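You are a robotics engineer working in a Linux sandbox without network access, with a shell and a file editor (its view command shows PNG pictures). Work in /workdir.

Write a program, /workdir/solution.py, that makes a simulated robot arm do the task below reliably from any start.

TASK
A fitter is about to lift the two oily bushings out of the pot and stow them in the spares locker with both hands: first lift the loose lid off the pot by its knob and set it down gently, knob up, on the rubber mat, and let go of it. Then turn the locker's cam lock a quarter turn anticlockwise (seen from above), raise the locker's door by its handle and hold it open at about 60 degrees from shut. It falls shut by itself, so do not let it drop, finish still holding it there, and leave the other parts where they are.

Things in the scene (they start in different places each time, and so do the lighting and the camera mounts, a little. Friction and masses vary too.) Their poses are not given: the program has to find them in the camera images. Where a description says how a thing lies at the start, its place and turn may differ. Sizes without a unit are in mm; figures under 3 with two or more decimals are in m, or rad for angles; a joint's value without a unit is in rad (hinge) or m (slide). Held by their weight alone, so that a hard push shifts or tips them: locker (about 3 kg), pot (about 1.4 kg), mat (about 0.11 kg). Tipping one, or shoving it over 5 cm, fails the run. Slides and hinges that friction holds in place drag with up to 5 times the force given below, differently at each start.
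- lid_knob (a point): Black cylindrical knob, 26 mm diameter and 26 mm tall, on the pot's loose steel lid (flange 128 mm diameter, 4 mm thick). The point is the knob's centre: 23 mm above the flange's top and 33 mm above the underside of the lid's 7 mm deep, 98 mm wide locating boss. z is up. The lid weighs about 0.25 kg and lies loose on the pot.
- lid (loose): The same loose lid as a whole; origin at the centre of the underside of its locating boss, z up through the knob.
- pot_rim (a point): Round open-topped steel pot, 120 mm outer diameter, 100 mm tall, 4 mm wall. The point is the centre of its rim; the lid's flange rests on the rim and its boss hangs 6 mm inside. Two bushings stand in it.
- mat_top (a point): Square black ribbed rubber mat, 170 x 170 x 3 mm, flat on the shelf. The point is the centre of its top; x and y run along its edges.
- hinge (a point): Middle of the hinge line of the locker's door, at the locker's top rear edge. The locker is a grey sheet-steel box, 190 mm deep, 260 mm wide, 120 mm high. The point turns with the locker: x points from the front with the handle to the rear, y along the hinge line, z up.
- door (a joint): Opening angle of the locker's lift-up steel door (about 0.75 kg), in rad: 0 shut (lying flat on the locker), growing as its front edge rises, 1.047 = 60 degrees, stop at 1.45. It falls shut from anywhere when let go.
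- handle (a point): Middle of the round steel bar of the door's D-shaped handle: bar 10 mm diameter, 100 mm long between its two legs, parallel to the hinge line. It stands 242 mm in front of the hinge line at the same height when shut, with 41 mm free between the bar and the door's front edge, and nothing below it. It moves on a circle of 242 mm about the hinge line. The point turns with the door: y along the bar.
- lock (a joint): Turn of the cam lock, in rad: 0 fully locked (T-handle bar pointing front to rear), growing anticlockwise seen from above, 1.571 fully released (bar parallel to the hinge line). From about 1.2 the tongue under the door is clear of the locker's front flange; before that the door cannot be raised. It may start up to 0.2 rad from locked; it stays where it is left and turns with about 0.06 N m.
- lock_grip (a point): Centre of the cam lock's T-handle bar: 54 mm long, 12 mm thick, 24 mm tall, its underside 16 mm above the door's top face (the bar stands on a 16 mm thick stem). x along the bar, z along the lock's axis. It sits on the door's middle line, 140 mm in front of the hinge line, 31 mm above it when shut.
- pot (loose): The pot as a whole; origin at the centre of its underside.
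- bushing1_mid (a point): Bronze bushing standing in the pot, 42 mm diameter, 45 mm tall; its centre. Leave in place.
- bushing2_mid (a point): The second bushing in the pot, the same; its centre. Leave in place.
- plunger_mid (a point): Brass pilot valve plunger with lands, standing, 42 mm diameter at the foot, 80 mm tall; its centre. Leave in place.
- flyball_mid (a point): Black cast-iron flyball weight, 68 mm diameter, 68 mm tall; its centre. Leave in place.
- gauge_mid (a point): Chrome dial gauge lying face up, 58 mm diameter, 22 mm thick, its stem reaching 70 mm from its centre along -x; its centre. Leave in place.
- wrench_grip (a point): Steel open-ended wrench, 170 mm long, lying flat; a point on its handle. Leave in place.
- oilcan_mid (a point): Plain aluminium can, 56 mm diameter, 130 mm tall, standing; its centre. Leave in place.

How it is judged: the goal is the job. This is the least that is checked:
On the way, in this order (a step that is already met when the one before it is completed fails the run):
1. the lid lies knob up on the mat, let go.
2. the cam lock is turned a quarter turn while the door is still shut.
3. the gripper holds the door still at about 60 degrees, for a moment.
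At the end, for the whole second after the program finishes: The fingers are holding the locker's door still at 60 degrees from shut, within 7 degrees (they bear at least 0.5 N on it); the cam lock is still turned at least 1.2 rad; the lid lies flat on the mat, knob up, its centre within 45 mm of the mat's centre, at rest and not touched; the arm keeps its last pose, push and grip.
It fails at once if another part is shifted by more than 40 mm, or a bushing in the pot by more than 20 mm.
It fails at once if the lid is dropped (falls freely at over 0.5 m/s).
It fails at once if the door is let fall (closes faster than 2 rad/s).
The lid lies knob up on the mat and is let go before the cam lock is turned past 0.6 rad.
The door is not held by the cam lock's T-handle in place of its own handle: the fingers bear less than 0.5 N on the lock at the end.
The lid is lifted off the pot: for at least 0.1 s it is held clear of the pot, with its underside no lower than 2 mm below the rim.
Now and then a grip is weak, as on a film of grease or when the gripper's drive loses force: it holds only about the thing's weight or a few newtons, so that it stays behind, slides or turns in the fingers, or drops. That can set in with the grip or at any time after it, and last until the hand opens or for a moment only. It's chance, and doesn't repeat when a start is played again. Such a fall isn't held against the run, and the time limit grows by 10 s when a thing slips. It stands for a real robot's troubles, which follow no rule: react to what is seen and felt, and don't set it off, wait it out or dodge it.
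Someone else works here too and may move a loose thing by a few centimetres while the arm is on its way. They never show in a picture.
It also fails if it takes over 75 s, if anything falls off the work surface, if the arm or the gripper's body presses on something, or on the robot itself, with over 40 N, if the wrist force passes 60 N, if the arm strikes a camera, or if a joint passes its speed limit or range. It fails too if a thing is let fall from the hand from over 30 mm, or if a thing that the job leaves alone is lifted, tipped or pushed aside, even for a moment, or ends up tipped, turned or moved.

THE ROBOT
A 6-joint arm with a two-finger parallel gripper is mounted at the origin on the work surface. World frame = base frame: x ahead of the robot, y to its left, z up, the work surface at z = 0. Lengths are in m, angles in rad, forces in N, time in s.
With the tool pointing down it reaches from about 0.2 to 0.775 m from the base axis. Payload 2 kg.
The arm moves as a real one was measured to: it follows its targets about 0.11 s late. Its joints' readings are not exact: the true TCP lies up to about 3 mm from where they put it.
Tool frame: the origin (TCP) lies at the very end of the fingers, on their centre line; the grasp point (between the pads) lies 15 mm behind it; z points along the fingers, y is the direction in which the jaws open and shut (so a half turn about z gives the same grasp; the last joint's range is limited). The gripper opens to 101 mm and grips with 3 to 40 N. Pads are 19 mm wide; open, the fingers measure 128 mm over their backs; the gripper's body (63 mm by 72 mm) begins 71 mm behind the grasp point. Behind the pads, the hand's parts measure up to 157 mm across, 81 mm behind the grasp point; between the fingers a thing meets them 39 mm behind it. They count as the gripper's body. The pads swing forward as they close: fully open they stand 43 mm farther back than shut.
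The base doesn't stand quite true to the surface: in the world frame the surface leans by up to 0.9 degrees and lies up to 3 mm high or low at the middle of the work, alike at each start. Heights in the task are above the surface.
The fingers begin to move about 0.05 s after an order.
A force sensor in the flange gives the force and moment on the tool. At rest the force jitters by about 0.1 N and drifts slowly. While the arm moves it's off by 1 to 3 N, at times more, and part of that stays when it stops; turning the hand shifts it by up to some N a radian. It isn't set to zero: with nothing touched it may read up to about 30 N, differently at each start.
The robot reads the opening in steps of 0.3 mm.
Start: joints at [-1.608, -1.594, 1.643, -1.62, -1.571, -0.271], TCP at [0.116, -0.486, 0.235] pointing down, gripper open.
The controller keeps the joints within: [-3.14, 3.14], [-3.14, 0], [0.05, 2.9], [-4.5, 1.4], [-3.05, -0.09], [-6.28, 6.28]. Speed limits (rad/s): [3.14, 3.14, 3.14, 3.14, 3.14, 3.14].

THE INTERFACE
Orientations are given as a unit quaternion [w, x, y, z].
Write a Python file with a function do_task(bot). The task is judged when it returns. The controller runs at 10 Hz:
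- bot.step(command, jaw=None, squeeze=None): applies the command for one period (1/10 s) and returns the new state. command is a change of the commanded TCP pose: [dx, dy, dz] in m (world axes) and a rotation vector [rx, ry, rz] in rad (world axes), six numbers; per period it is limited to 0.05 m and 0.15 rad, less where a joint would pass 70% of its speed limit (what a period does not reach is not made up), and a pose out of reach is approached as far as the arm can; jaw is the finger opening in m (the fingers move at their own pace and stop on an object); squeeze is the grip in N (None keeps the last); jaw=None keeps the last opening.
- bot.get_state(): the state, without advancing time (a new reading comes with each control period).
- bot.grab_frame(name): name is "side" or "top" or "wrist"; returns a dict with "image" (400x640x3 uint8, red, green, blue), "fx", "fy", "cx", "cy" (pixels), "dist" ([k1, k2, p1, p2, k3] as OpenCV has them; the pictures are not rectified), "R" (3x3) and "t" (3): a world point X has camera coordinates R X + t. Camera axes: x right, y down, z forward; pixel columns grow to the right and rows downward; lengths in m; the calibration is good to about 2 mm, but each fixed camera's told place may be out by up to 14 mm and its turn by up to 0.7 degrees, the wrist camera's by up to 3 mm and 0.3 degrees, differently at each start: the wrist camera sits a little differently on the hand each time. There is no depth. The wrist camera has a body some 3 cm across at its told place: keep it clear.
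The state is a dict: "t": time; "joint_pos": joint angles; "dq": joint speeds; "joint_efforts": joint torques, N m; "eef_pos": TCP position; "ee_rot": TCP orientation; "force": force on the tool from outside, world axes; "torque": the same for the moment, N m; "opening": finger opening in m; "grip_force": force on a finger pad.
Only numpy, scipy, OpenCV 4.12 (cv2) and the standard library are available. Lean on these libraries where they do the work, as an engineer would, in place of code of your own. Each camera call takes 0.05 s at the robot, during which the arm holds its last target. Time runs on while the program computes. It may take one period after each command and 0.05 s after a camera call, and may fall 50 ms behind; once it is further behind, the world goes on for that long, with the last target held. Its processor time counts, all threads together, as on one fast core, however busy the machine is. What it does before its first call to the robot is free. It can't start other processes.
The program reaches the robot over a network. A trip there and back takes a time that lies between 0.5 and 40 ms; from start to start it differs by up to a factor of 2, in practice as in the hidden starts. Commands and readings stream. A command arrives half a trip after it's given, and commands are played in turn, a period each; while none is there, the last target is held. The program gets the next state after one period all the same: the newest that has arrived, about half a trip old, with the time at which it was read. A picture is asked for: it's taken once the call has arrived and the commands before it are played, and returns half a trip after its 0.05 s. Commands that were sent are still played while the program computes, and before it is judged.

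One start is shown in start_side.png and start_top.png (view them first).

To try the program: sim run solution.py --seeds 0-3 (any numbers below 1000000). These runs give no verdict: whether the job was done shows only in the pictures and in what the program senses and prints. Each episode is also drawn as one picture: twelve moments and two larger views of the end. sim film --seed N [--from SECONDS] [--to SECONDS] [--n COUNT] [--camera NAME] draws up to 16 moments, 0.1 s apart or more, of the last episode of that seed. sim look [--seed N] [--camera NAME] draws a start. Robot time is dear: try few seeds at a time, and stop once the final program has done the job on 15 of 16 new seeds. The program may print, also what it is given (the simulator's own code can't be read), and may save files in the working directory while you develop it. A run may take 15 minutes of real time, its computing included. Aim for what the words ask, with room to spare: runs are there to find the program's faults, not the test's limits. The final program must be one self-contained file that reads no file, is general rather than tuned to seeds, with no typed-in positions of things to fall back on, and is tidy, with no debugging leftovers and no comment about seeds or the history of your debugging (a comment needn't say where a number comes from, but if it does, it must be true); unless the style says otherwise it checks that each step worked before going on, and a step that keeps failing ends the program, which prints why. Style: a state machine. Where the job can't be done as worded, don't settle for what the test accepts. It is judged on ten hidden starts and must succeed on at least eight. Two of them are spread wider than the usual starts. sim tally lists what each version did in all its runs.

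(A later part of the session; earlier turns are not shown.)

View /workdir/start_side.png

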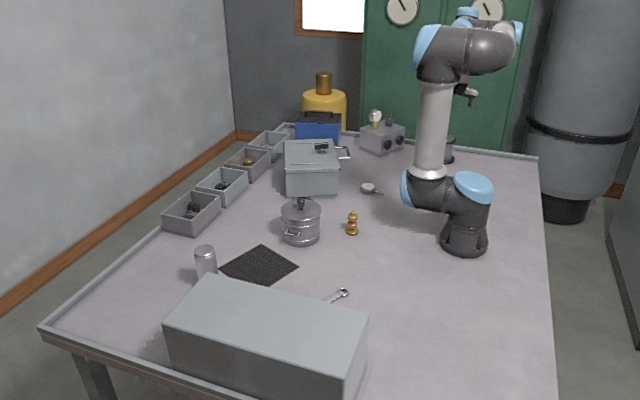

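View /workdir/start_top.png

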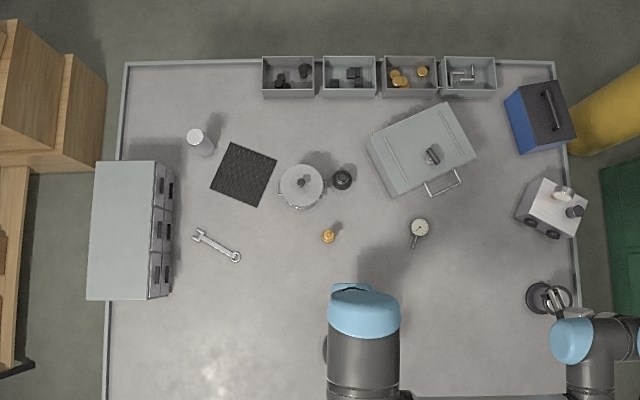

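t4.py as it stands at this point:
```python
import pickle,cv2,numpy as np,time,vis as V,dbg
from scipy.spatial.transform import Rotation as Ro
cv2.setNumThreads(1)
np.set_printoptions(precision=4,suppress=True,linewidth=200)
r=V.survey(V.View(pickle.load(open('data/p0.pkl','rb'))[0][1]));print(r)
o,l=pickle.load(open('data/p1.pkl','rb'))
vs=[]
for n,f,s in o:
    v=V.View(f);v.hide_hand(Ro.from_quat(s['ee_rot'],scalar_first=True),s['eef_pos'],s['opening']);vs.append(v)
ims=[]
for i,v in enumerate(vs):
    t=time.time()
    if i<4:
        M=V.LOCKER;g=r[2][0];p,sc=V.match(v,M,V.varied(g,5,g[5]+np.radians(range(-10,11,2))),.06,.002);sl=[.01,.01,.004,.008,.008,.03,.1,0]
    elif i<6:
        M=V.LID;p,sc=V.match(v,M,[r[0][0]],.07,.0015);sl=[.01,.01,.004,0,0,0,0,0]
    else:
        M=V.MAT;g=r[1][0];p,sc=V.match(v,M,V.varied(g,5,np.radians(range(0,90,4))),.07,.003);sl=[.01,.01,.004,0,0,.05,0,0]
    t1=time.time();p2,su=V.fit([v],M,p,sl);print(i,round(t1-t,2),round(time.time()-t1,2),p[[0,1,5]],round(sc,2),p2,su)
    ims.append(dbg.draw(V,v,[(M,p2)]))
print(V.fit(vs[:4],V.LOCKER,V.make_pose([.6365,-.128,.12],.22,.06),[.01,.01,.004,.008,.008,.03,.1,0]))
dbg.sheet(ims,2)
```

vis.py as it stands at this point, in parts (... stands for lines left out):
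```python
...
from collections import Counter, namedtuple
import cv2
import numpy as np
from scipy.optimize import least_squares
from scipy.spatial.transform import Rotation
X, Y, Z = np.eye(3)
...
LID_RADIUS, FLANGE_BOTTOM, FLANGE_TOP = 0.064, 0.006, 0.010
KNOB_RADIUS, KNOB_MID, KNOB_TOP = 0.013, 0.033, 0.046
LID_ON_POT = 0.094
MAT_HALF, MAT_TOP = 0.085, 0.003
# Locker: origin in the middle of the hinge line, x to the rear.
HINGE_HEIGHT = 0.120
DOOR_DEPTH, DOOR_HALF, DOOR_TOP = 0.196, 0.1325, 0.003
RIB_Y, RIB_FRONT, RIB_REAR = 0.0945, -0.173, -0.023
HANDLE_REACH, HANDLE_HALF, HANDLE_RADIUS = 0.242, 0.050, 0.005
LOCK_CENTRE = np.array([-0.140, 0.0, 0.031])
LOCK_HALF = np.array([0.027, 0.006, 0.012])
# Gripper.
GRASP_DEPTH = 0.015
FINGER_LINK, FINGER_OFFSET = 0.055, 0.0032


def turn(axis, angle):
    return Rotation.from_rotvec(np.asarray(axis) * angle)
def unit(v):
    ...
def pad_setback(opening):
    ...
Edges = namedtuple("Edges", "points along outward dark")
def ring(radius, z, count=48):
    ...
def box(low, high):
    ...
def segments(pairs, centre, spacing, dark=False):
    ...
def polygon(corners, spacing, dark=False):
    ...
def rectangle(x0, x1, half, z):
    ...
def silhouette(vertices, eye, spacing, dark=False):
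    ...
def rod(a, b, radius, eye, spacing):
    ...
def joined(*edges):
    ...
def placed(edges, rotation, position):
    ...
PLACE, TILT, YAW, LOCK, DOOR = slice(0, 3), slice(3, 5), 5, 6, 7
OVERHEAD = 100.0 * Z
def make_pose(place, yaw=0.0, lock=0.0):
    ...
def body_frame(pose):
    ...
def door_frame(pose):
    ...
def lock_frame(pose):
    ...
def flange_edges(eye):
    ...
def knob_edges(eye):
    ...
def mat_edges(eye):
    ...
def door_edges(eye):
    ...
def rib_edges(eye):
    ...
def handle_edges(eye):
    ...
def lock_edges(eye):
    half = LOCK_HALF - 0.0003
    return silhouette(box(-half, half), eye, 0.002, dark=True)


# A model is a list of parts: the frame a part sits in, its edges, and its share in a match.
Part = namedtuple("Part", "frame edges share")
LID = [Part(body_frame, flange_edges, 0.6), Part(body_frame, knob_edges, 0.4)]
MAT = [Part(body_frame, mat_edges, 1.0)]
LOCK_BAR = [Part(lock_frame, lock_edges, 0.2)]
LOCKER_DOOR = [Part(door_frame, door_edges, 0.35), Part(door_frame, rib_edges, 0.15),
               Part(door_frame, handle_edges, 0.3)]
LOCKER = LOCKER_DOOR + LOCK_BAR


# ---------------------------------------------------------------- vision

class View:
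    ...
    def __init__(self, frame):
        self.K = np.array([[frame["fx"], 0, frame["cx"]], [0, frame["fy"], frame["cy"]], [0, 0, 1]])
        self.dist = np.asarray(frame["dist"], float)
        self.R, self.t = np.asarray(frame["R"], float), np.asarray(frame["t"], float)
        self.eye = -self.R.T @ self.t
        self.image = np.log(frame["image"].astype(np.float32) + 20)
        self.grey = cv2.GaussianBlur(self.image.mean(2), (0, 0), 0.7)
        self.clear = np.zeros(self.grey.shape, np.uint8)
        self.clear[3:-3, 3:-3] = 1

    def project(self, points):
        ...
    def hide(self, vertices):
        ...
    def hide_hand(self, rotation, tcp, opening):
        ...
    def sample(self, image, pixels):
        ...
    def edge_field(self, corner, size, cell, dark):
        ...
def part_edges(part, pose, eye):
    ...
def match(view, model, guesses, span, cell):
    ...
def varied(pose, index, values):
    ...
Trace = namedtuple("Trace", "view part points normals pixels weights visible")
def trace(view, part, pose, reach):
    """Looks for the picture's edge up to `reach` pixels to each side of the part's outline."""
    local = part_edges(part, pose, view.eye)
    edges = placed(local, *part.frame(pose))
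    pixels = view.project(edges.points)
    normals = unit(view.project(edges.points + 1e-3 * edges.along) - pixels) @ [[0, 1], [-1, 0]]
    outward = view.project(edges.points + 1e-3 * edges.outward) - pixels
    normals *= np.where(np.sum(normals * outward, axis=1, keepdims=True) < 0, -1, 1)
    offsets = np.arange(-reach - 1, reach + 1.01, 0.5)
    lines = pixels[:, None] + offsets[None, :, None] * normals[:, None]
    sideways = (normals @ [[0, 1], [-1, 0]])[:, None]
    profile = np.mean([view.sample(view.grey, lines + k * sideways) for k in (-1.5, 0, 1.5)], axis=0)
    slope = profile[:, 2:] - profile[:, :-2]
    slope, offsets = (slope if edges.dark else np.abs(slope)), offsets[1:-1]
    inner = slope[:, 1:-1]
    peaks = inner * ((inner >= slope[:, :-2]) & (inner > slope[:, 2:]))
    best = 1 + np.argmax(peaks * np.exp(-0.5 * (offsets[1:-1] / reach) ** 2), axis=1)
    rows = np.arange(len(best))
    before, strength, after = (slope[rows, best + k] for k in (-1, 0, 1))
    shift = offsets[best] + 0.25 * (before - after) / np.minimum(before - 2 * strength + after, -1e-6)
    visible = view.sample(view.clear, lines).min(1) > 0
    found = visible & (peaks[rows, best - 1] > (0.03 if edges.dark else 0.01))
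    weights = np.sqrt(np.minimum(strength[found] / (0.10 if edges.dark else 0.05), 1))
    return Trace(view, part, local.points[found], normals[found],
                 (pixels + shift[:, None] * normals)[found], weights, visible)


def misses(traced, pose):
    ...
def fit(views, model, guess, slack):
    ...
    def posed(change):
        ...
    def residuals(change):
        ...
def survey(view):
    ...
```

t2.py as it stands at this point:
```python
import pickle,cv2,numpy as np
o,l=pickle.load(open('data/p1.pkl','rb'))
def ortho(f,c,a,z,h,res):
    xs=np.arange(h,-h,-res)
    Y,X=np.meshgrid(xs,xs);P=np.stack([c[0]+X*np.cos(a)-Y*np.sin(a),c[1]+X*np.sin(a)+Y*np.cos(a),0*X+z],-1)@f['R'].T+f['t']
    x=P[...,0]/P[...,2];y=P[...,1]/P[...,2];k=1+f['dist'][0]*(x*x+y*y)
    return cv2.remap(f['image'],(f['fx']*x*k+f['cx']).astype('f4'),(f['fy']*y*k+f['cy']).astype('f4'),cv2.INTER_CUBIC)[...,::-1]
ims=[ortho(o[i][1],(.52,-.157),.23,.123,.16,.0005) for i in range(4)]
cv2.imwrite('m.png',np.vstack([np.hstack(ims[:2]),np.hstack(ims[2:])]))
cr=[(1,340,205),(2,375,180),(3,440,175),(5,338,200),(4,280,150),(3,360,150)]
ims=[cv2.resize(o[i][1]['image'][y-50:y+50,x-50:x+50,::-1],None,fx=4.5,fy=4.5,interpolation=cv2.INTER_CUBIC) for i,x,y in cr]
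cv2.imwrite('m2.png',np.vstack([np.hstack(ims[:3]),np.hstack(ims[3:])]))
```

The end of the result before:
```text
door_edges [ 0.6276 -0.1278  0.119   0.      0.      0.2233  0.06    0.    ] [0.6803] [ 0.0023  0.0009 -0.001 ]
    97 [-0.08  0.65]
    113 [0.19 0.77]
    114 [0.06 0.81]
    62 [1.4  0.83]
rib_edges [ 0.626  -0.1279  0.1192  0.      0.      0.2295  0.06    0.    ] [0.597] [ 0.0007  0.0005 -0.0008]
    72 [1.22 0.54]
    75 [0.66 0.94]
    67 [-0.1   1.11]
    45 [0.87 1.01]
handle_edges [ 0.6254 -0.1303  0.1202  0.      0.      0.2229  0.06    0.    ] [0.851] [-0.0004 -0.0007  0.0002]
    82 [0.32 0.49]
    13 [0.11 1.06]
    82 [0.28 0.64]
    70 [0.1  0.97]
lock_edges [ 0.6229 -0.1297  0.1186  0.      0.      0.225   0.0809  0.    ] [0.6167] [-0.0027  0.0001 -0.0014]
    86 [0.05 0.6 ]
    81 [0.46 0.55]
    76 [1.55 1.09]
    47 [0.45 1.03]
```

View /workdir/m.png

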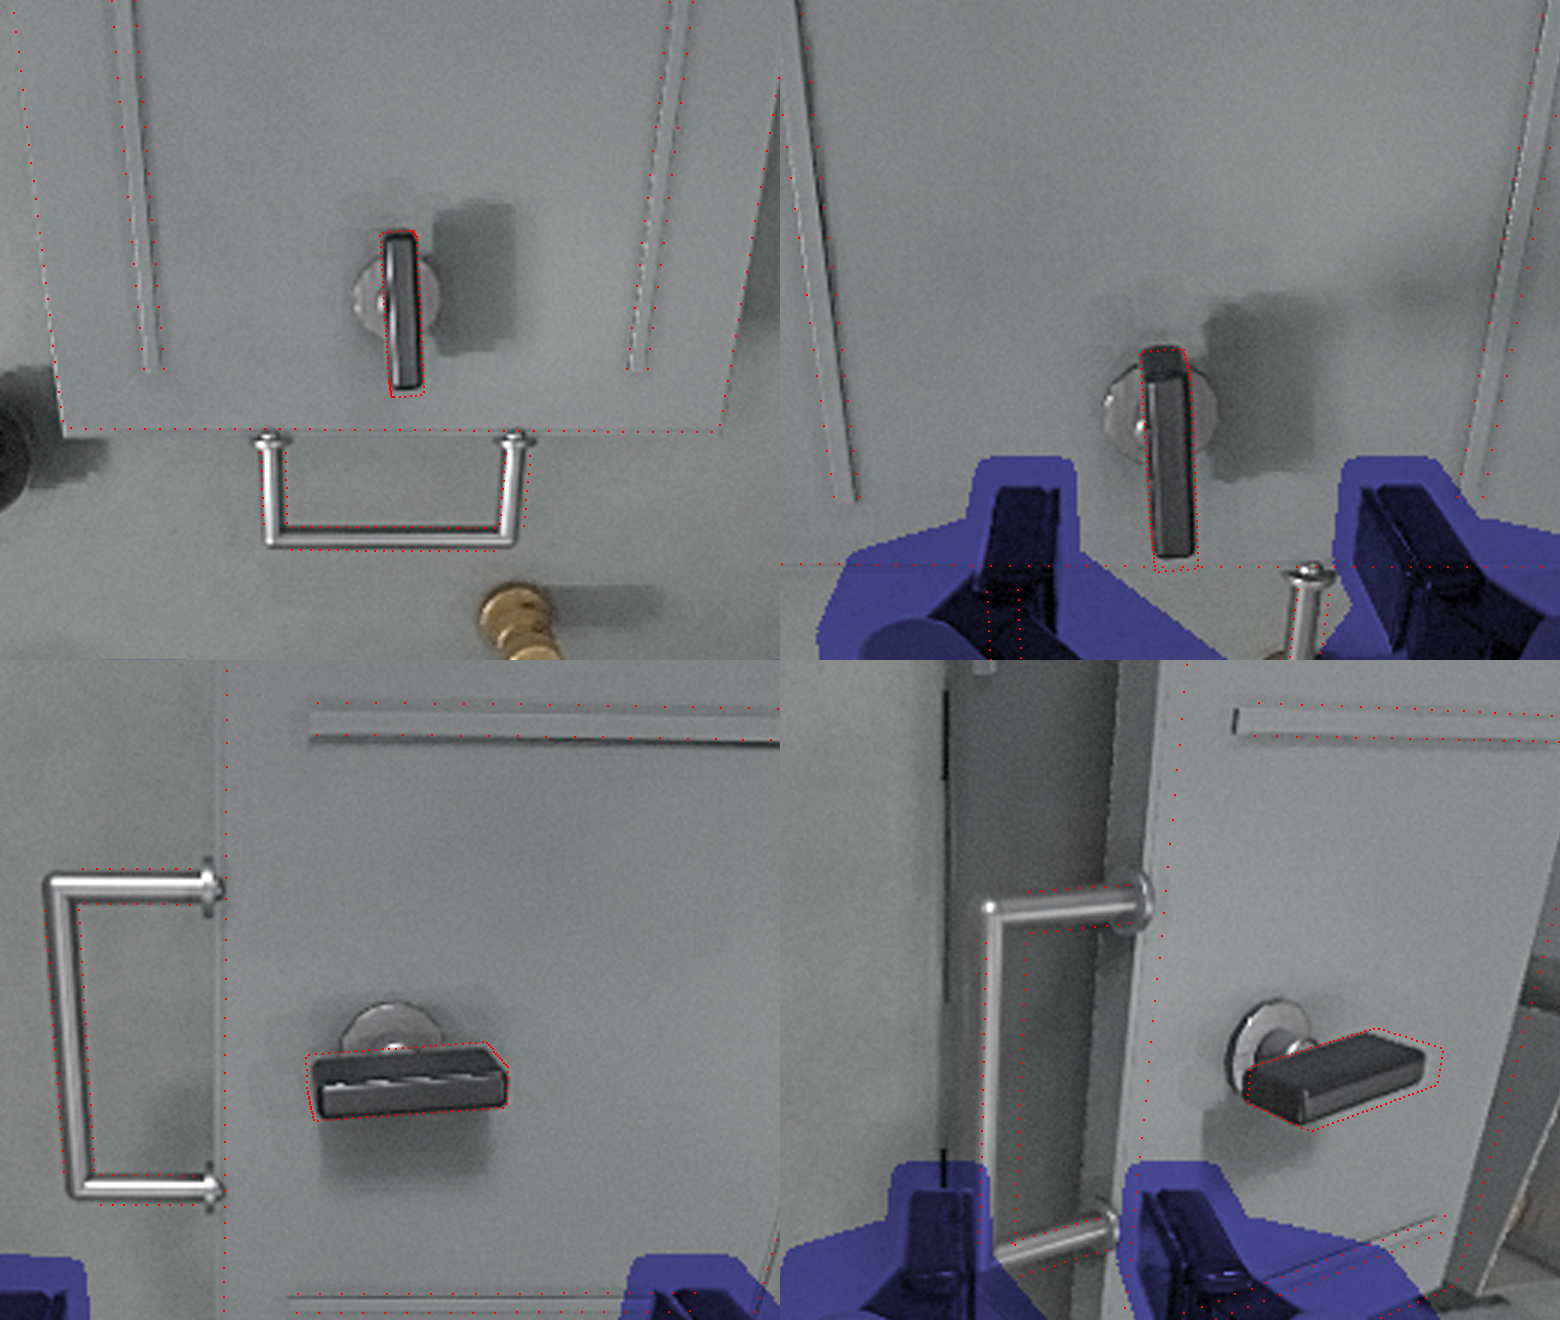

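```bash
cd /workdir; python3 - <<'E'
s=open('vis.py').read()
s=s.replace('''    half = LOCK_HALF - 0.0003
    return silhouette(box(-half, half), eye, 0.002, dark=True)''','''    core = box(LOCK_ROUNDING - LOCK_HALF, LOCK_HALF - LOCK_ROUNDING)
    facing, _ = Rotation.align_vectors([unit(eye)], [Z])
    rounded = core[:, None] + facing.apply(ring(LOCK_ROUNDING, 0, 8))
    return silhouette(rounded.reshape(-1, 3), eye, 0.002, dark=True)''')
s=s.replace("# Gripper.","LOCK_ROUNDING = 0.0025\n# Gripper.")
open('vis.py','w').write(s)
E
cat > t7.py <<'E'
import pickle,cv2,numpy as np,time,vis as V,dbg
from scipy.spatial.transform import Rotation as Ro
from scipy.optimize import least_squares
np.set_printoptions(precision=4,suppress=True,linewidth=200)
o,l=pickle.load(open('data/p1.pkl','rb'))
vs=[];trs=[]
g=V.make_pose([.6255,-.129,.12],.225,.06)
for n,f,s in o[:4]:
    v=V.View(f);v.hide_hand(Ro.from_quat(s['ee_rot'],scalar_first=True),s['eef_pos'],s['opening']);vs.append(v);v.R0=v.R;v.t0=v.t
    p,_=V.match(v,V.LOCKER,[g],.01,.001)
    for i in range(2):p,su=V.fit([v],V.LOCKER,p,[.01,.01,.004,.004,.004,.03,.1,0])
    print(p,su,V.lock_frame(p)[1])
    for part in V.LOCKER:
        q,_=V.fit([v],[part],p,[.002,.002,.002,0,0,.003,.02,0]);trs.append(V.trace(v,part,q,2))
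def res(x):
    p=g.copy();p[:7]+=x[:7];r=[]
    for v in vs:
        D=Ro.from_rotvec(x[10:13]).as_matrix();v.R=D@v.R0;v.t=D@v.t0+x[7:10]
    for t in trs:
        P=t.points.copy();k=V.LOCKER.index(t.part)
        if k==0: P[:,2]+=x[13];P[:,1]*=1+x[14]/.1325;P[:,0]+=np.where(P[:,0]<-.1,x[15],x[16])
        if k==1: P[:,2]+=x[17];P[:,1]*=1+x[18]/.0945
        if k==2: P[:,1]*=1+x[19]/.05
        r.append(V.misses(t._replace(points=P),p)*t.weights)
    return np.r_[np.concatenate(r),x[7:10]/.003,x[10:13]/.003]
r=least_squares(res,np.zeros(20),loss='soft_l1',f_scale=.4,x_scale=1e-3)
print('pose',g[:7]+r.x[:7],'\ncam',r.x[7:13],'\ndims',r.x[13:],np.median(abs(r.fun)))
p=g.copy();p[:7]+=r.x[:7];res(r.x)
ims=[]
for v,(x,y) in zip(vs,[(330,130),(340,170),(370,150),(390,150)]):
    v.eye=-v.R.T@v.t
    ims.append(dbg.draw(V,v,[(V.LOCKER,p)],k=3)[3*y-330:3*y+330,3*x-390:3*x+390])
dbg.sheet(ims,2)
E
python3 t7.py
```

View /workdir/m.png

```text
[ 0.6253 -0.129   0.1198  0.0109  0.0018  0.2267  0.205   0.    ] [0.62   0.5068 0.7927 0.5595] [ 0.4889 -0.1608  0.1507]
[ 0.6272 -0.1273  0.1205  0.0073  0.0001  0.2256  0.1106  0.    ] [0.8293 0.2533 0.4878 0.6905] [ 0.4907 -0.1588  0.1513]
[ 0.6249 -0.1299  0.1233  0.007  -0.0188  0.2244  0.0628  0.    ] [0.8934 0.4706 0.8293 0.7619] [ 0.4878 -0.1612  0.1515]
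[ 0.6191 -0.1302  0.1184  0.0039  0.0024  0.2197  0.0538  0.    ] [0.9541 0.6739 0.806  0.8072] [ 0.4825 -0.1608  0.1496]
pose [ 0.6262 -0.1314  0.1104  0.0143  0.0061  0.2152  0.0863] 
cam [-0.0042  0.0015 -0.0041 -0.0059  0.0096 -0.0084] 
dims [-0.0015  0.0028  0.002   0.0067 -0.003   0.0027  0.0004] 0.513918125924922
```

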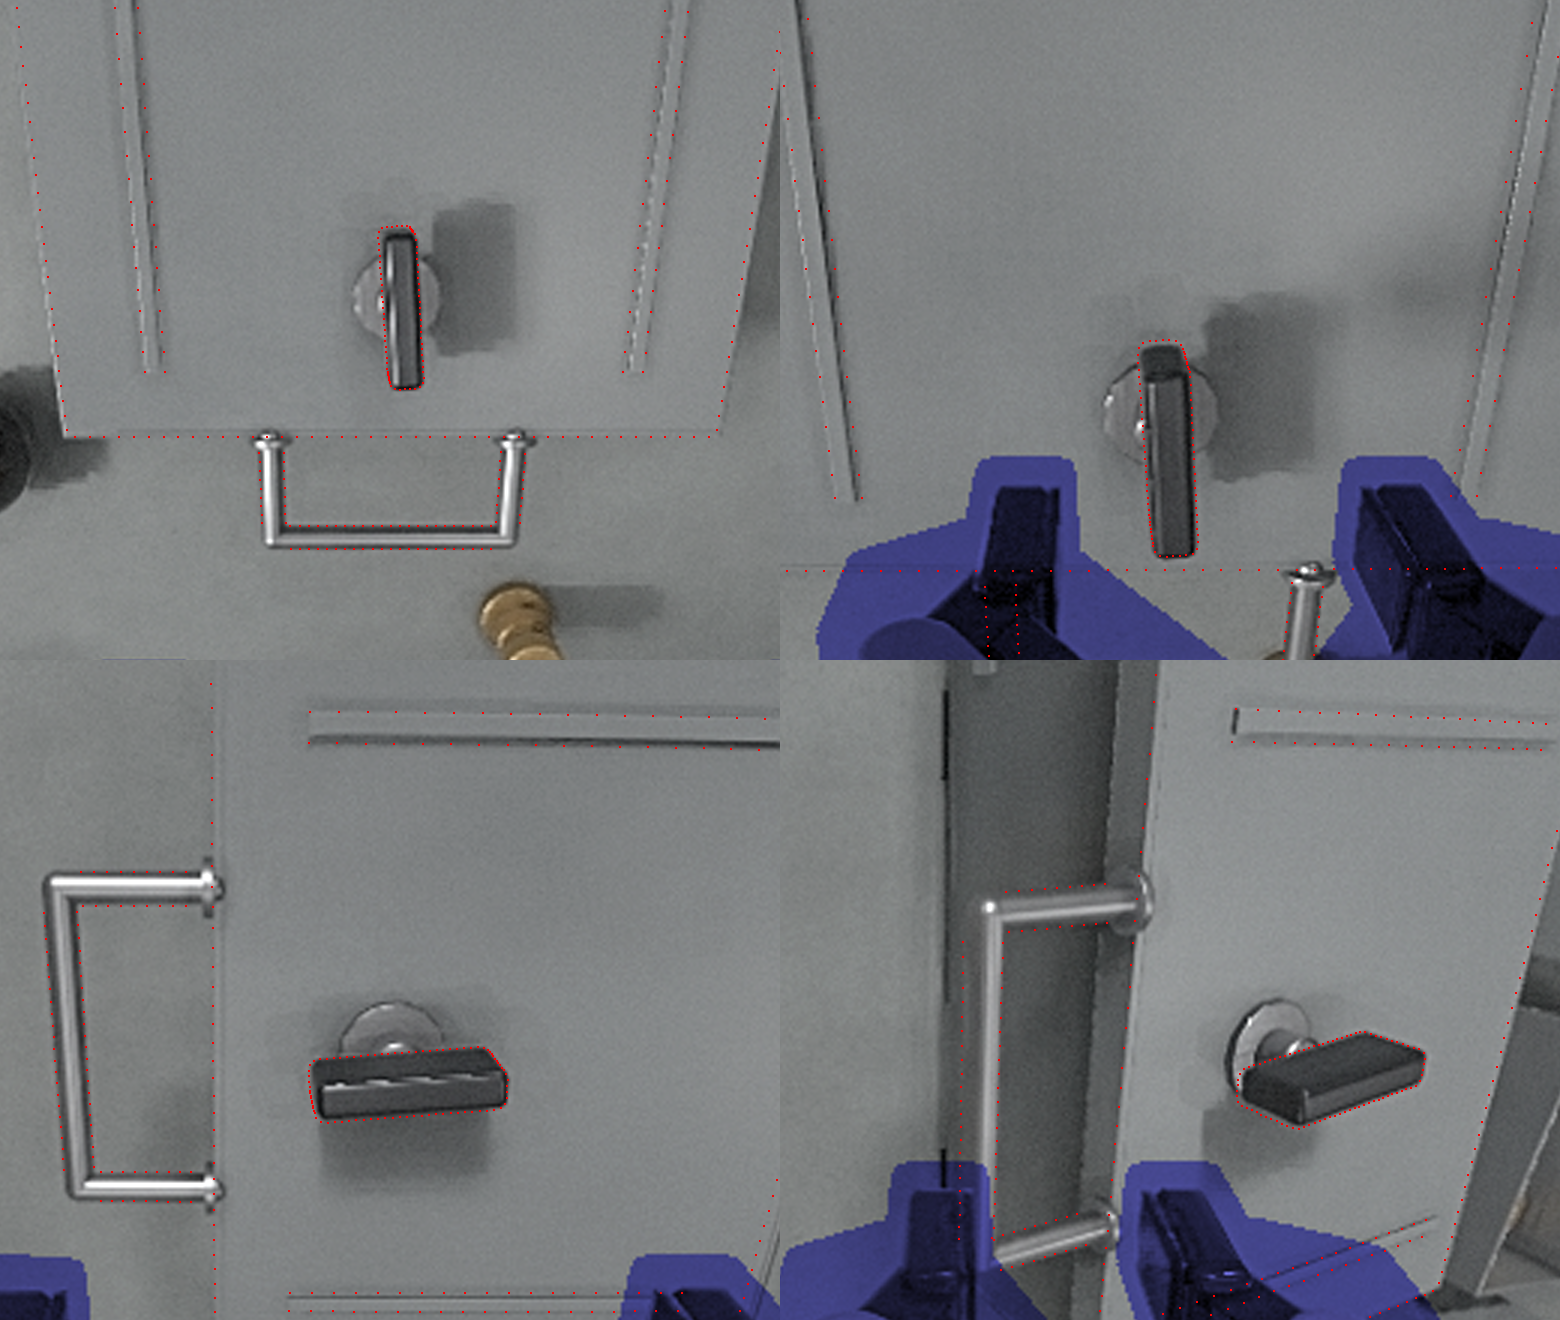

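```bash
cd /workdir; python3 - <<'E'
s=open('vis.py').read()
s=s.replace('''        self.grey = cv2.GaussianBlur(self.image.mean(2), (0, 0), 0.7)''','''        self.grey = cv2.GaussianBlur(np.float32(frame["image"]).mean(2) + 20, (0, 0), 0.7)''')
s=s.replace('''    slope = profile[:, 2:] - profile[:, :-2]
''','''    slope = (profile[:, 2:] - profile[:, :-2]) / (profile.mean(1, keepdims=True) + 1)
''')
open('vis.py','w').write(s)
E
cat > ctl.py <<'E'


def refine(view, model, guess, slack):
    """A fit that is run twice, for a guess that may be some pixels out."""
    return fit([view], model, fit([view], model, guess, slack)[0], slack)


def see_mat(view, guess):
    """The mat near `guess`, or None."""
    pose, _ = match(view, MAT, varied(guess, YAW, np.radians(range(0, 90, 4))), 0.08, 0.003)
    pose, support = refine(view, MAT, pose, [0.01, 0.01, 0.001, 0, 0, 0.05, 0, 0])
    return pose if support[0] > 0.55 else None


def see_lid(view, guess, heights, span, tilt_slack=0.0):
    """The lid near `guess`, at about one of the `heights`, or None."""
    found = [match(view, LID, varied(guess, 2, [height]), span, 0.0015) for height in heights]
    pose, _ = max(found, key=lambda item: item[1])
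    pose, support = refine(view, LID, pose, [0.01, 0.01, 0.006, tilt_slack, tilt_slack, 0, 0, 0])
    return pose if support[0] > 0.5 and support[1] > 0.4 else None


def see_locker(view, guess):
    """The shut locker near `guess`, placed by its T-handle, or None."""
    yaws = guess[YAW] + np.radians(range(-20, 21, 2))
    about_lock = guess.copy()
    pose, _ = match(view, LOCKER_DOOR, varied(about_lock, YAW, yaws), 0.09, 0.0025)
    pose, support = refine(view, LOCKER_DOOR, pose, [0.01, 0.01, 0.003, 0, 0, 0.03, 0, 0])
    if support @ [part.share for part in LOCKER_DOOR] < 0.3:
        return None
    pose, _ = match(view, LOCK_BAR, varied(pose, LOCK, np.arange(-0.2, 1.9, 0.06)), 0.005, 0.001)
    pose, support = refine(view, LOCK_BAR, pose, [0.005, 0.005, 0, 0, 0, 0, 0.1, 0])
    return pose if support[0] > 0.5 else None


# ---------------------------------------------------------------- arm

PERIOD = 0.1
JAW_OPEN = 0.101


def pointing_down(yaw):
    """Tool pointing down, its x axis (the camera's side) at `yaw`."""
    return turn(Z, yaw) * turn(X, np.pi)


def eased(duration):
    """Fractions of a path, one a period, starting and ending gently."""
    u = np.linspace(0, 1, max(3, int(np.ceil(duration / PERIOD))) + 1)[1:]
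    return u * u * (3 - 2 * u)


class Arm:
    """Keeps the commanded pose and moves it along smooth paths."""

    def __init__(self, bot):
        self.bot = bot
        self.state = bot.get_state()
        self.pos, self.rot = self.measured()
        self.jaw, self.squeeze = JAW_OPEN, 20.0
        self.force_zero = np.array(self.state["force"])

    def measured(self):
        return np.array(self.state["eef_pos"]), Rotation.from_quat(self.state["ee_rot"], scalar_first=True)

    @property
    def opening(self):
        return self.state["opening"]

    @property
    def force(self):
        """Force on the tool since the last tare."""
        return self.state["force"] - self.force_zero

    def tare(self):
        self.force_zero = np.array(self.state["force"])

    def step(self, pos=None, rot=None):
        pos, rot = self.pos if pos is None else pos, self.rot if rot is None else rot
        command = np.r_[pos - self.pos, (rot * self.rot.inv()).as_rotvec()]
        self.state = self.bot.step(command, jaw=self.jaw, squeeze=self.squeeze)
        self.pos, self.rot = pos, rot

    def wait(self, periods):
        for _ in range(periods):
            self.step()

    def settle(self):
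        """Waits until the arm stands still."""
        self.wait(2)
        for _ in range(6):
            if np.abs(self.state["dq"]).max() < 0.01:
                break
            self.step()

    def move(self, pos, rot=None, speed=0.2, stop=None):
        """Moves in a straight line; returns False if `stop()` ended the move early."""
        start, start_rot = self.pos, self.rot
        spin = np.zeros(3) if rot is None else (rot * start_rot.inv()).as_rotvec()
        distance = np.linalg.norm(pos - start)
        for u in eased(max(distance / speed, np.sqrt(6 * distance), np.linalg.norm(spin) / 0.9)):
            self.step(start + u * (pos - start), Rotation.from_rotvec(u * spin) * start_rot)
            if stop and stop():
                return False
        return True

    def travel(self, pos, rot):
        """Moves through free space round the base and settles."""
        for _ in range(2):
            start, start_rot = self.pos, self.rot
            polar = np.array([[np.hypot(p[0], p[1]), np.arctan2(p[1], p[0]), p[2]] for p in (start, pos)])
            change = polar[1] - polar[0]
            spin = (rot * start_rot.inv()).as_rotvec()
            distance = np.linalg.norm(change * [1, polar[:, 0].max(), 1])
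            duration = max(distance / 0.31, np.sqrt(4 * distance), np.linalg.norm(spin) / 0.95,
                           abs(spin[2] - change[1]) / 1.3, abs(change[1]) / 1.2)
            for u in eased(duration):
                radius, azimuth, height = polar[0] + u * change
                self.step(np.array([radius * np.cos(azimuth), radius * np.sin(azimuth), height]),
                          Rotation.from_rotvec(u * spin) * start_rot)
            self.settle()
            # What the controller cut off is not made up, so go on from where the arm is.
            at, at_rot = self.measured()
            if np.linalg.norm(at - pos) < 0.001 and (at_rot * rot.inv()).magnitude() < 0.005:
                return
            self.pos, self.rot = at, at_rot

    def reach(self, pos, speed=0.08, limit=7.0):
        """Moves up to a thing; on an unexpected touch it backs off and returns False."""
        start = self.pos
        self.tare()

        def touched():
            return np.linalg.norm(self.force) > limit

        if self.move(pos, speed=speed, stop=touched):
            self.settle()
            if not touched():
                return True
        self.step(self.measured()[0] + 0.003 * unit(start - pos))
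        self.move(start)
        return False

    def set_jaw(self, jaw, squeeze=None):
        """Moves the fingers and waits until they have stopped."""
        self.jaw, self.squeeze = jaw, squeeze or self.squeeze
        self.wait(2)
        for _ in range(12):
            before = self.opening
            self.step()
            if abs(self.opening - before) < 0.0004:
                break

    def grips(self, width, tolerance=0.003):
        return abs(self.opening - width) < tolerance and self.state["grip_force"] > 0.5

    def look(self):
        view = View(self.bot.grab_frame("wrist"))
        pos, rot = self.measured()
        view.hide_hand(rot, pos, self.opening)
        return view


# ---------------------------------------------------------------- the job

LOOK_HEIGHT = 0.21          # TCP height for looking and travelling, above all the parts
CARRY_HEIGHT = 0.155        # the lid's underside, above the tallest part
LOCK_RELEASED = np.pi / 2
DOOR_OPEN = np.radians(60)
HANDLE_TILT = np.radians(30)    # so that the door's weight rests on the lower pad
MAX_TRIES = 4


class StepFailed(Exception):
    """A step did not work; `resume` is the state to go on from."""

    def __init__(self, why, resume):
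        super().__init__(why)
        self.resume = resume


def above(pose, height):
    return np.r_[pose[:2], height]


class Job:
    """The state machine: each state is a method that returns the next one."""

    def __init__(self, bot):
        self.arm = Arm(bot)
        self.lid = self.mat = self.locker = self.pot = None
        self.lid_heights = [LID_ON_POT]
        self.lid_in_hand = None
        self.camera_error = np.zeros(3)

    def run(self):
        failures = Counter()
        state = self.survey
        while state is not None:
            try:
                state = state()
            except StepFailed as failure:
                name = state.__name__
                failures[name] += 1
                print(f"{self.arm.state['t']:.1f} s, {name}: {failure}")
                if failures[name] >= MAX_TRIES:
                    print(f"Stopped: {name} failed {MAX_TRIES} times.")
                    return
                state = failure.resume
        print("Done: lid on the mat, lock released, door held open.")

    def rise(self):
        """Backs out along the fingers to the travelling height."""
        arm = self.arm
        back = -arm.rot.apply(Z)
        if arm.pos[2] < LOOK_HEIGHT - 0.005:
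            arm.move(arm.pos + back * (LOOK_HEIGHT - arm.pos[2]) / back[2])

    def survey(self):
        (self.lid, _), (self.mat, _), (self.locker, _) = survey(View(self.arm.bot.grab_frame("top")))
        return self.find_mat

    # ---- lid

    def find_mat(self):
        self.arm.travel(above(self.mat, LOOK_HEIGHT), pointing_down(0))
        mat = see_mat(self.arm.look(), self.mat)
        if mat is None:
            raise StepFailed("the mat is not in view", self.find_mat)
        self.mat = mat
        return self.find_lid

    def find_lid(self):
        arm = self.arm
        arm.jaw = JAW_OPEN
        self.rise()
        arm.travel(above(self.lid, LOOK_HEIGHT), pointing_down(0))
        lid = see_lid(arm.look(), self.lid, self.lid_heights, 0.09)
        if lid is None:
            raise StepFailed("the lid is not in view", self.find_lid)
        self.lid = lid
        return self.grip_lid

    def grip_lid(self):
        arm = self.arm
        arm.jaw = 0.06
        for clearance in (0.04, 0.0):
            target = self.lid[PLACE] + (KNOB_MID - GRASP_DEPTH + clearance) * Z
            if not arm.reach(target):
                raise StepFailed("the fingers met something on the way to the knob", self.find_lid)
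            lid = see_lid(arm.look(), self.lid, [self.lid[2]], 0.06)
            if lid is None:
                raise StepFailed("lost sight of the lid", self.find_lid)
            moved = np.linalg.norm(lid[:2] - self.lid[:2])
            self.lid = lid
            if moved > 0.004:
                raise StepFailed("the lid has been moved", self.find_lid)
        arm.set_jaw(0.0, 25.0)
        if not arm.grips(2 * KNOB_RADIUS):
            arm.set_jaw(0.06)
            raise StepFailed("missed the knob", self.find_lid)
        self.lid_in_hand = self.lid[PLACE] - arm.pos
        if self.pot is None:
            self.pot = self.lid[:2]
        return self.lift_lid

    def lid_lost(self):
        return self.arm.opening < 2 * KNOB_RADIUS - 0.005

    def dropped(self):
        """Notes where to look for a lid that has left the fingers."""
        self.lid = make_pose(self.arm.measured()[0])
        self.lid_heights = [0.0, 0.02, 0.045, 0.07, LID_ON_POT]
        return StepFailed("the lid slipped out of the fingers", self.find_lid)

    def held_lid(self, view):
        """The lid as it now hangs in the fingers."""
        guess = make_pose(self.arm.pos + self.lid_in_hand)
        return see_lid(view, guess, guess[2] - np.array([0, 0.008, 0.016]), 0.012, tilt_slack=0.1)

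    def carry(self, pos, speed):
        """Moves the lid's underside to `pos`."""
        if not self.arm.move(pos - self.lid_in_hand, speed=speed, stop=self.lid_lost):
            raise self.dropped()

    def lift_lid(self):
        arm = self.arm
        self.carry(above(self.lid, CARRY_HEIGHT), 0.07)
        arm.settle()
        lid = self.held_lid(arm.look())
        if self.lid_lost():
            raise self.dropped()
        return self.carry_lid

    def landing(self):
        """The middle of the mat, or a little off it if the pot stands very near."""
        away = self.mat[:2] - self.pot
        return self.mat[:2] + unit(away) * np.clip(0.175 - np.linalg.norm(away), 0, 0.015)

    def carry_lid(self):
        arm = self.arm
        self.carry(above(self.landing(), CARRY_HEIGHT), 0.15)
        for _ in range(3):
            self.carry(above(self.landing(), self.mat[2] + 0.03), 0.12)
            arm.settle()
            view = arm.look()
            lid = self.held_lid(view)
            if lid is not None:
                self.lid_in_hand = lid[PLACE] - arm.pos
            view.hide(ring(LID_RADIUS + 0.002, FLANGE_TOP) + arm.pos + self.lid_in_hand)
            mat = see_mat(view, self.mat)
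            if mat is None or np.linalg.norm(mat[:2] - self.mat[:2]) < 0.008:
                break
            self.mat = mat
        return self.set_lid_down

    def set_lid_down(self):
        arm = self.arm
        floor = self.mat[2] + MAT_TOP - self.lid_in_hand[2]
        arm.tare()

        def landed():
            return arm.force[2] > 2.0

        if arm.move(above(arm.pos, floor + 0.006), speed=0.035, stop=landed):
            while not landed() and arm.pos[2] > floor - 0.012:
                arm.step(arm.pos - 0.0008 * Z)
        touched = landed()
        arm.step(above(arm.pos, arm.measured()[0][2]))
        arm.set_jaw(0.06)
        self.lid = make_pose(arm.pos + self.lid_in_hand)
        self.lid_heights = [self.lid[2]]
        return self.check_lid

    def check_lid(self):
        arm = self.arm
        self.rise()
        arm.settle()
        view = arm.look()
        lid = see_lid(view, self.lid, self.lid_heights, 0.06, tilt_slack=0.1)
        if lid is None:
            raise StepFailed("the lid is not where it was set down", self.find_lid)
        self.lid = lid
        view.hide(ring(LID_RADIUS + 0.002, FLANGE_TOP) + lid[PLACE])
        mat = see_mat(view, self.mat)
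        self.mat = self.mat if mat is None else mat
        if np.linalg.norm(lid[:2] - self.mat[:2]) > 0.028 or np.linalg.norm(lid[TILT]) > 0.1:
            raise StepFailed("the lid does not lie flat in the middle of the mat", self.find_lid)
        return self.find_lock

    # ---- lock

    def sight_locker(self):
        """Looks at the locker from where the hand is; returns how far the lock's place changed."""
        locker = see_locker(self.arm.look(), self.locker)
        if locker is None:
            raise StepFailed("the locker is not in view", self.find_lock)
        locker[PLACE] -= self.arm.rot.apply(self.camera_error)
        change = lock_frame(locker)[1] - lock_frame(self.locker)[1]
        self.locker = locker
        return change

    def over_lock(self, angle):
        self.arm.travel(above(lock_frame(self.locker)[1], LOOK_HEIGHT),
                        pointing_down(self.locker[YAW] + angle))

    def find_lock(self):
        """Two looks a quarter turn apart show the lock's axis free of the camera's mounting error."""
        arm = self.arm
        arm.jaw = JAW_OPEN
        self.rise()
        self.over_lock(LOCK_RELEASED)
        self.sight_locker()
        first = arm.rot
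        self.over_lock(self.locker[LOCK])
        change = self.sight_locker()[:2]
        if np.linalg.norm(change) > 0.009:
            raise StepFailed("the locker has been moved", self.find_lock)
        error = np.r_[np.linalg.solve((arm.rot.as_matrix() - first.as_matrix())[:2, :2], change), 0]
        self.camera_error += error
        self.locker[PLACE] -= arm.rot.apply(error)
        return self.grip_lock

    def grip_lock(self):
        arm = self.arm
        arm.jaw = 0.05
        self.over_lock(self.locker[LOCK])
        if not arm.reach(lock_frame(self.locker)[1] - 0.012 * Z):
            raise StepFailed("the fingers met something on the way to the lock", self.find_lock)
        arm.set_jaw(0.0, 30.0)
        if not arm.grips(2 * LOCK_HALF[1]):
            arm.set_jaw(0.05)
            raise StepFailed("missed the T-handle", self.find_lock)
        return self.turn_lock

    def turn_lock(self):
        arm = self.arm
        start, angle = arm.rot, LOCK_RELEASED - self.locker[LOCK]
        for u in eased(0.6 + abs(angle) / 0.9):
            arm.step(rot=turn(Z, u * angle) * start)
        arm.settle()
        arm.set_jaw(0.05)
        return self.check_lock

    def check_lock(self):
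        arm = self.arm
        self.rise()
        arm.set_jaw(JAW_OPEN)
        self.sight_locker()
        if self.locker[LOCK] < LOCK_RELEASED - 0.1:
            raise StepFailed(f"the lock stands at {self.locker[LOCK]:.2f} rad", self.grip_lock)
        return self.grip_handle

    # ---- door

    def handle_at(self, angle):
        rotation, hinge = body_frame(self.locker)
        return hinge + rotation.apply(HANDLE_REACH * np.array([-np.cos(angle), 0, np.sin(angle)]))

    def grip_handle(self):
        arm = self.arm
        arm.jaw = 0.036
        rot = turn(body_frame(self.locker)[0].apply(Y), -HANDLE_TILT) * pointing_down(self.locker[YAW] + np.pi / 2)
        forward = rot.apply(Z)
        arm.travel(self.handle_at(0) - 0.04 * forward, rot)
        see_locker(arm.look(), self.locker)
        if not arm.reach(self.handle_at(0) + GRASP_DEPTH * forward):
            raise StepFailed("the fingers met something on the way to the handle", self.check_lock)
        see_locker(arm.look(), self.locker)
        arm.tare()
        arm.set_jaw(0.0, 12.0)
        arm.wait(3)
        if not arm.grips(2 * HANDLE_RADIUS):
            arm.set_jaw(0.036)
            raise StepFailed("missed the handle", self.check_lock)
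        return self.raise_door

    def raise_door(self):
        arm = self.arm
        offset = arm.pos - self.handle_at(0)
        for u in eased(4.0):
            arm.step(self.handle_at(u * DOOR_OPEN) + offset)
        return self.hold_door

    def hold_door(self):
        self.arm.wait(12)
        self.arm.look()
        self.arm.bot.grab_frame("top")
        self.arm.bot.grab_frame("side")
        return None


def do_task(bot):
    cv2.setNumThreads(1)
    Job(bot).run()
E
cat > harness.py <<'E'


# ---- development harness (not part of the solution)
import pickle as _pk, os as _os, sys as _sys, time as _time
_real_do_task = do_task
_LOG = dict(steps=[], frames=[], fits=[], states=[])
def _state_name():
    f = _sys._getframe(1); name = ''
    while f.f_back is not None:
        if f.f_back.f_code.co_name == 'run' and 'failures' in f.f_back.f_locals: return f.f_code.co_name
        f = f.f_back
    return name
class _Bot:
    def __init__(s, b): s.b = b; s.last = b.get_state()
    def get_state(s): return s.b.get_state()
    def step(s, c, jaw=None, squeeze=None):
        s.last = s.b.step(c, jaw=jaw, squeeze=squeeze); _LOG['steps'].append((_state_name(), np.array(c), jaw, squeeze, s.last)); return s.last
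    def grab_frame(s, n):
        f = s.b.grab_frame(n); _LOG['frames'].append((n, _state_name(), f, s.last)); return f
_real_refine = refine
def refine(view, model, guess, slack):
    r = _real_refine(view, model, guess, slack)
    _LOG['fits'].append((len(_LOG['frames']) - 1, [k for k in ('LID', 'MAT', 'LOCK_BAR', 'LOCKER_DOOR', 'LOCKER', 'HANDLE') if globals().get(k) is model][0], r[0].copy(), r[1]))
    return r
def do_task(bot):
    b = _Bot(bot)
    try:
        _real_do_task(b)
        for n in ('top', 'side', 'wrist'): b.grab_frame(n)
    finally:
        name = 'data/run_%d.pkl' % int(_time.time() * 1000 % 1e9)
        while _os.path.exists(name): name += 'x'
        _pk.dump(_LOG, open(name, 'wb')); print(name)
E
cat > build.sh <<'E'
cat vis.py ctl.py > solution.py; cat solution.py harness.py > dev.py
E
cat > show.py <<'E'
import sys,pickle,numpy as np,solution as V,dbg
from scipy.spatial.transform import Rotation as Ro
np.set_printoptions(precision=4,suppress=True,linewidth=220)
L=pickle.load(open(sys.argv[1],'rb'));ims=[]
last=None
for n,c,j,q,s in L['steps']:
    if n!=last: print(f"{n}@{s['t']:.1f}",end=' ');last=n
print()
for i,(n,st,f,s) in enumerate(L['frames']):
    v=V.View(f);it=[]
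    if n=='wrist': v.hide_hand(Ro.from_quat(s['ee_rot'],scalar_first=True),s['eef_pos'],s['opening'])
    for k,m,p,su in L['fits']:
        if k==i: print(i,f"{s['t']:.1f}",st,m,p,su.round(2),'tcp',s['eef_pos']);it.append((getattr(V,m),p))
    ims.append(dbg.draw(V,v,it))
dbg.sheet(ims[:18],3)
if len(ims)>18: dbg.sheet(ims[18:],3,'m2.png')
if len(sys.argv)>2:
    p=None
    for n,c,j,q,s in L['steps']:
        p=(s['eef_pos'] if p is None else p)+c[:3]
        if n in sys.argv[2:]: print(f"{s['t']:.2f} {n} err",((s['eef_pos']-p)*1000).round(1),'z %.4f'%s['eef_pos'][2],'F',s['force'].round(1),'T',s['torque'].round(2),'op %.1f g %.1f'%(s['opening']*1000,s['grip_force']))
E
sh build.sh; python3 t4.py; sim run dev.py --seeds 0
```

```text
((array([0.4325, 0.3575, 0.094 , 0.    , 0.    , 0.    , 0.    , 0.    ]), 0.7657244205474854), (array([0.684, 0.18 , 0.   , 0.   , 0.   , 0.   , 0.   , 0.   ]), 0.9170964360237122), (array([ 0.632 , -0.128 ,  0.12  ,  0.    ,  0.    ,  0.2094,  0.1   ,  0.    ]), 0.4899507761001587))
0 0.08 0.05 [ 0.626  -0.126   0.2443] 0.53 [ 0.6255 -0.1289  0.1206  0.0166 -0.0024  0.2273  0.1955  0.    ] [0.64   0.5139 0.6829 0.6071]
1 0.08 0.05 [ 0.626  -0.126   0.2443] 0.34 [ 0.6271 -0.1272  0.1208  0.0095 -0.0006  0.2271  0.1042  0.    ] [0.7886 0.32   0.4878 0.75  ]
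2 0.08 0.06 [ 0.626  -0.134   0.2094] 0.55 [ 0.6248 -0.13    0.1236  0.0091 -0.0221  0.2235  0.0713  0.    ] [0.871  0.4559 0.7927 0.8571]
3 0.08 0.05 [ 0.618  -0.132   0.2094] 0.46 [ 0.619  -0.1302  0.1184  0.0035  0.0029  0.2191  0.056   0.    ] [0.9626 0.6304 0.791  0.8214]
4 0.01 0.01 [0.422 0.356 0.   ] 0.69 [0.4219 0.3567 0.0925 0.     0.     0.     0.     0.    ] [0.8919 1.    ]
5 0.01 0.01 [0.4205 0.356  0.    ] 0.67 [0.4215 0.3562 0.0951 0.     0.     0.     0.     0.    ] [0.9655 0.7812]
6 0.03 0.01 [0.675  0.183  0.0698] 0.85 [0.6759 0.1829 0.0015 0.     0.     0.0355 0.     0.    ] [0.9926]
(array([ 0.6321, -0.1266,  0.116 , -0.0094,  0.0231,  0.2267,  0.0775,  0.    ]), array([0.4746, 0.6322, 0.5076, 0.4583]))
seed 0: ran (39.5 s, 2.59 s of it while the program computed)
  peaks (forces smoothed over 0.04 s; joint_speed as a share of its limit): {'wrist_N': 13.89, 'joint_speed': 0.6}
  printed:
    Done: lid on the mat, lock released, door held open.
    data/run_224512205.pkl
seed 0 drawn, picture: /workdir/pics/film_3_0.png
1 run
```

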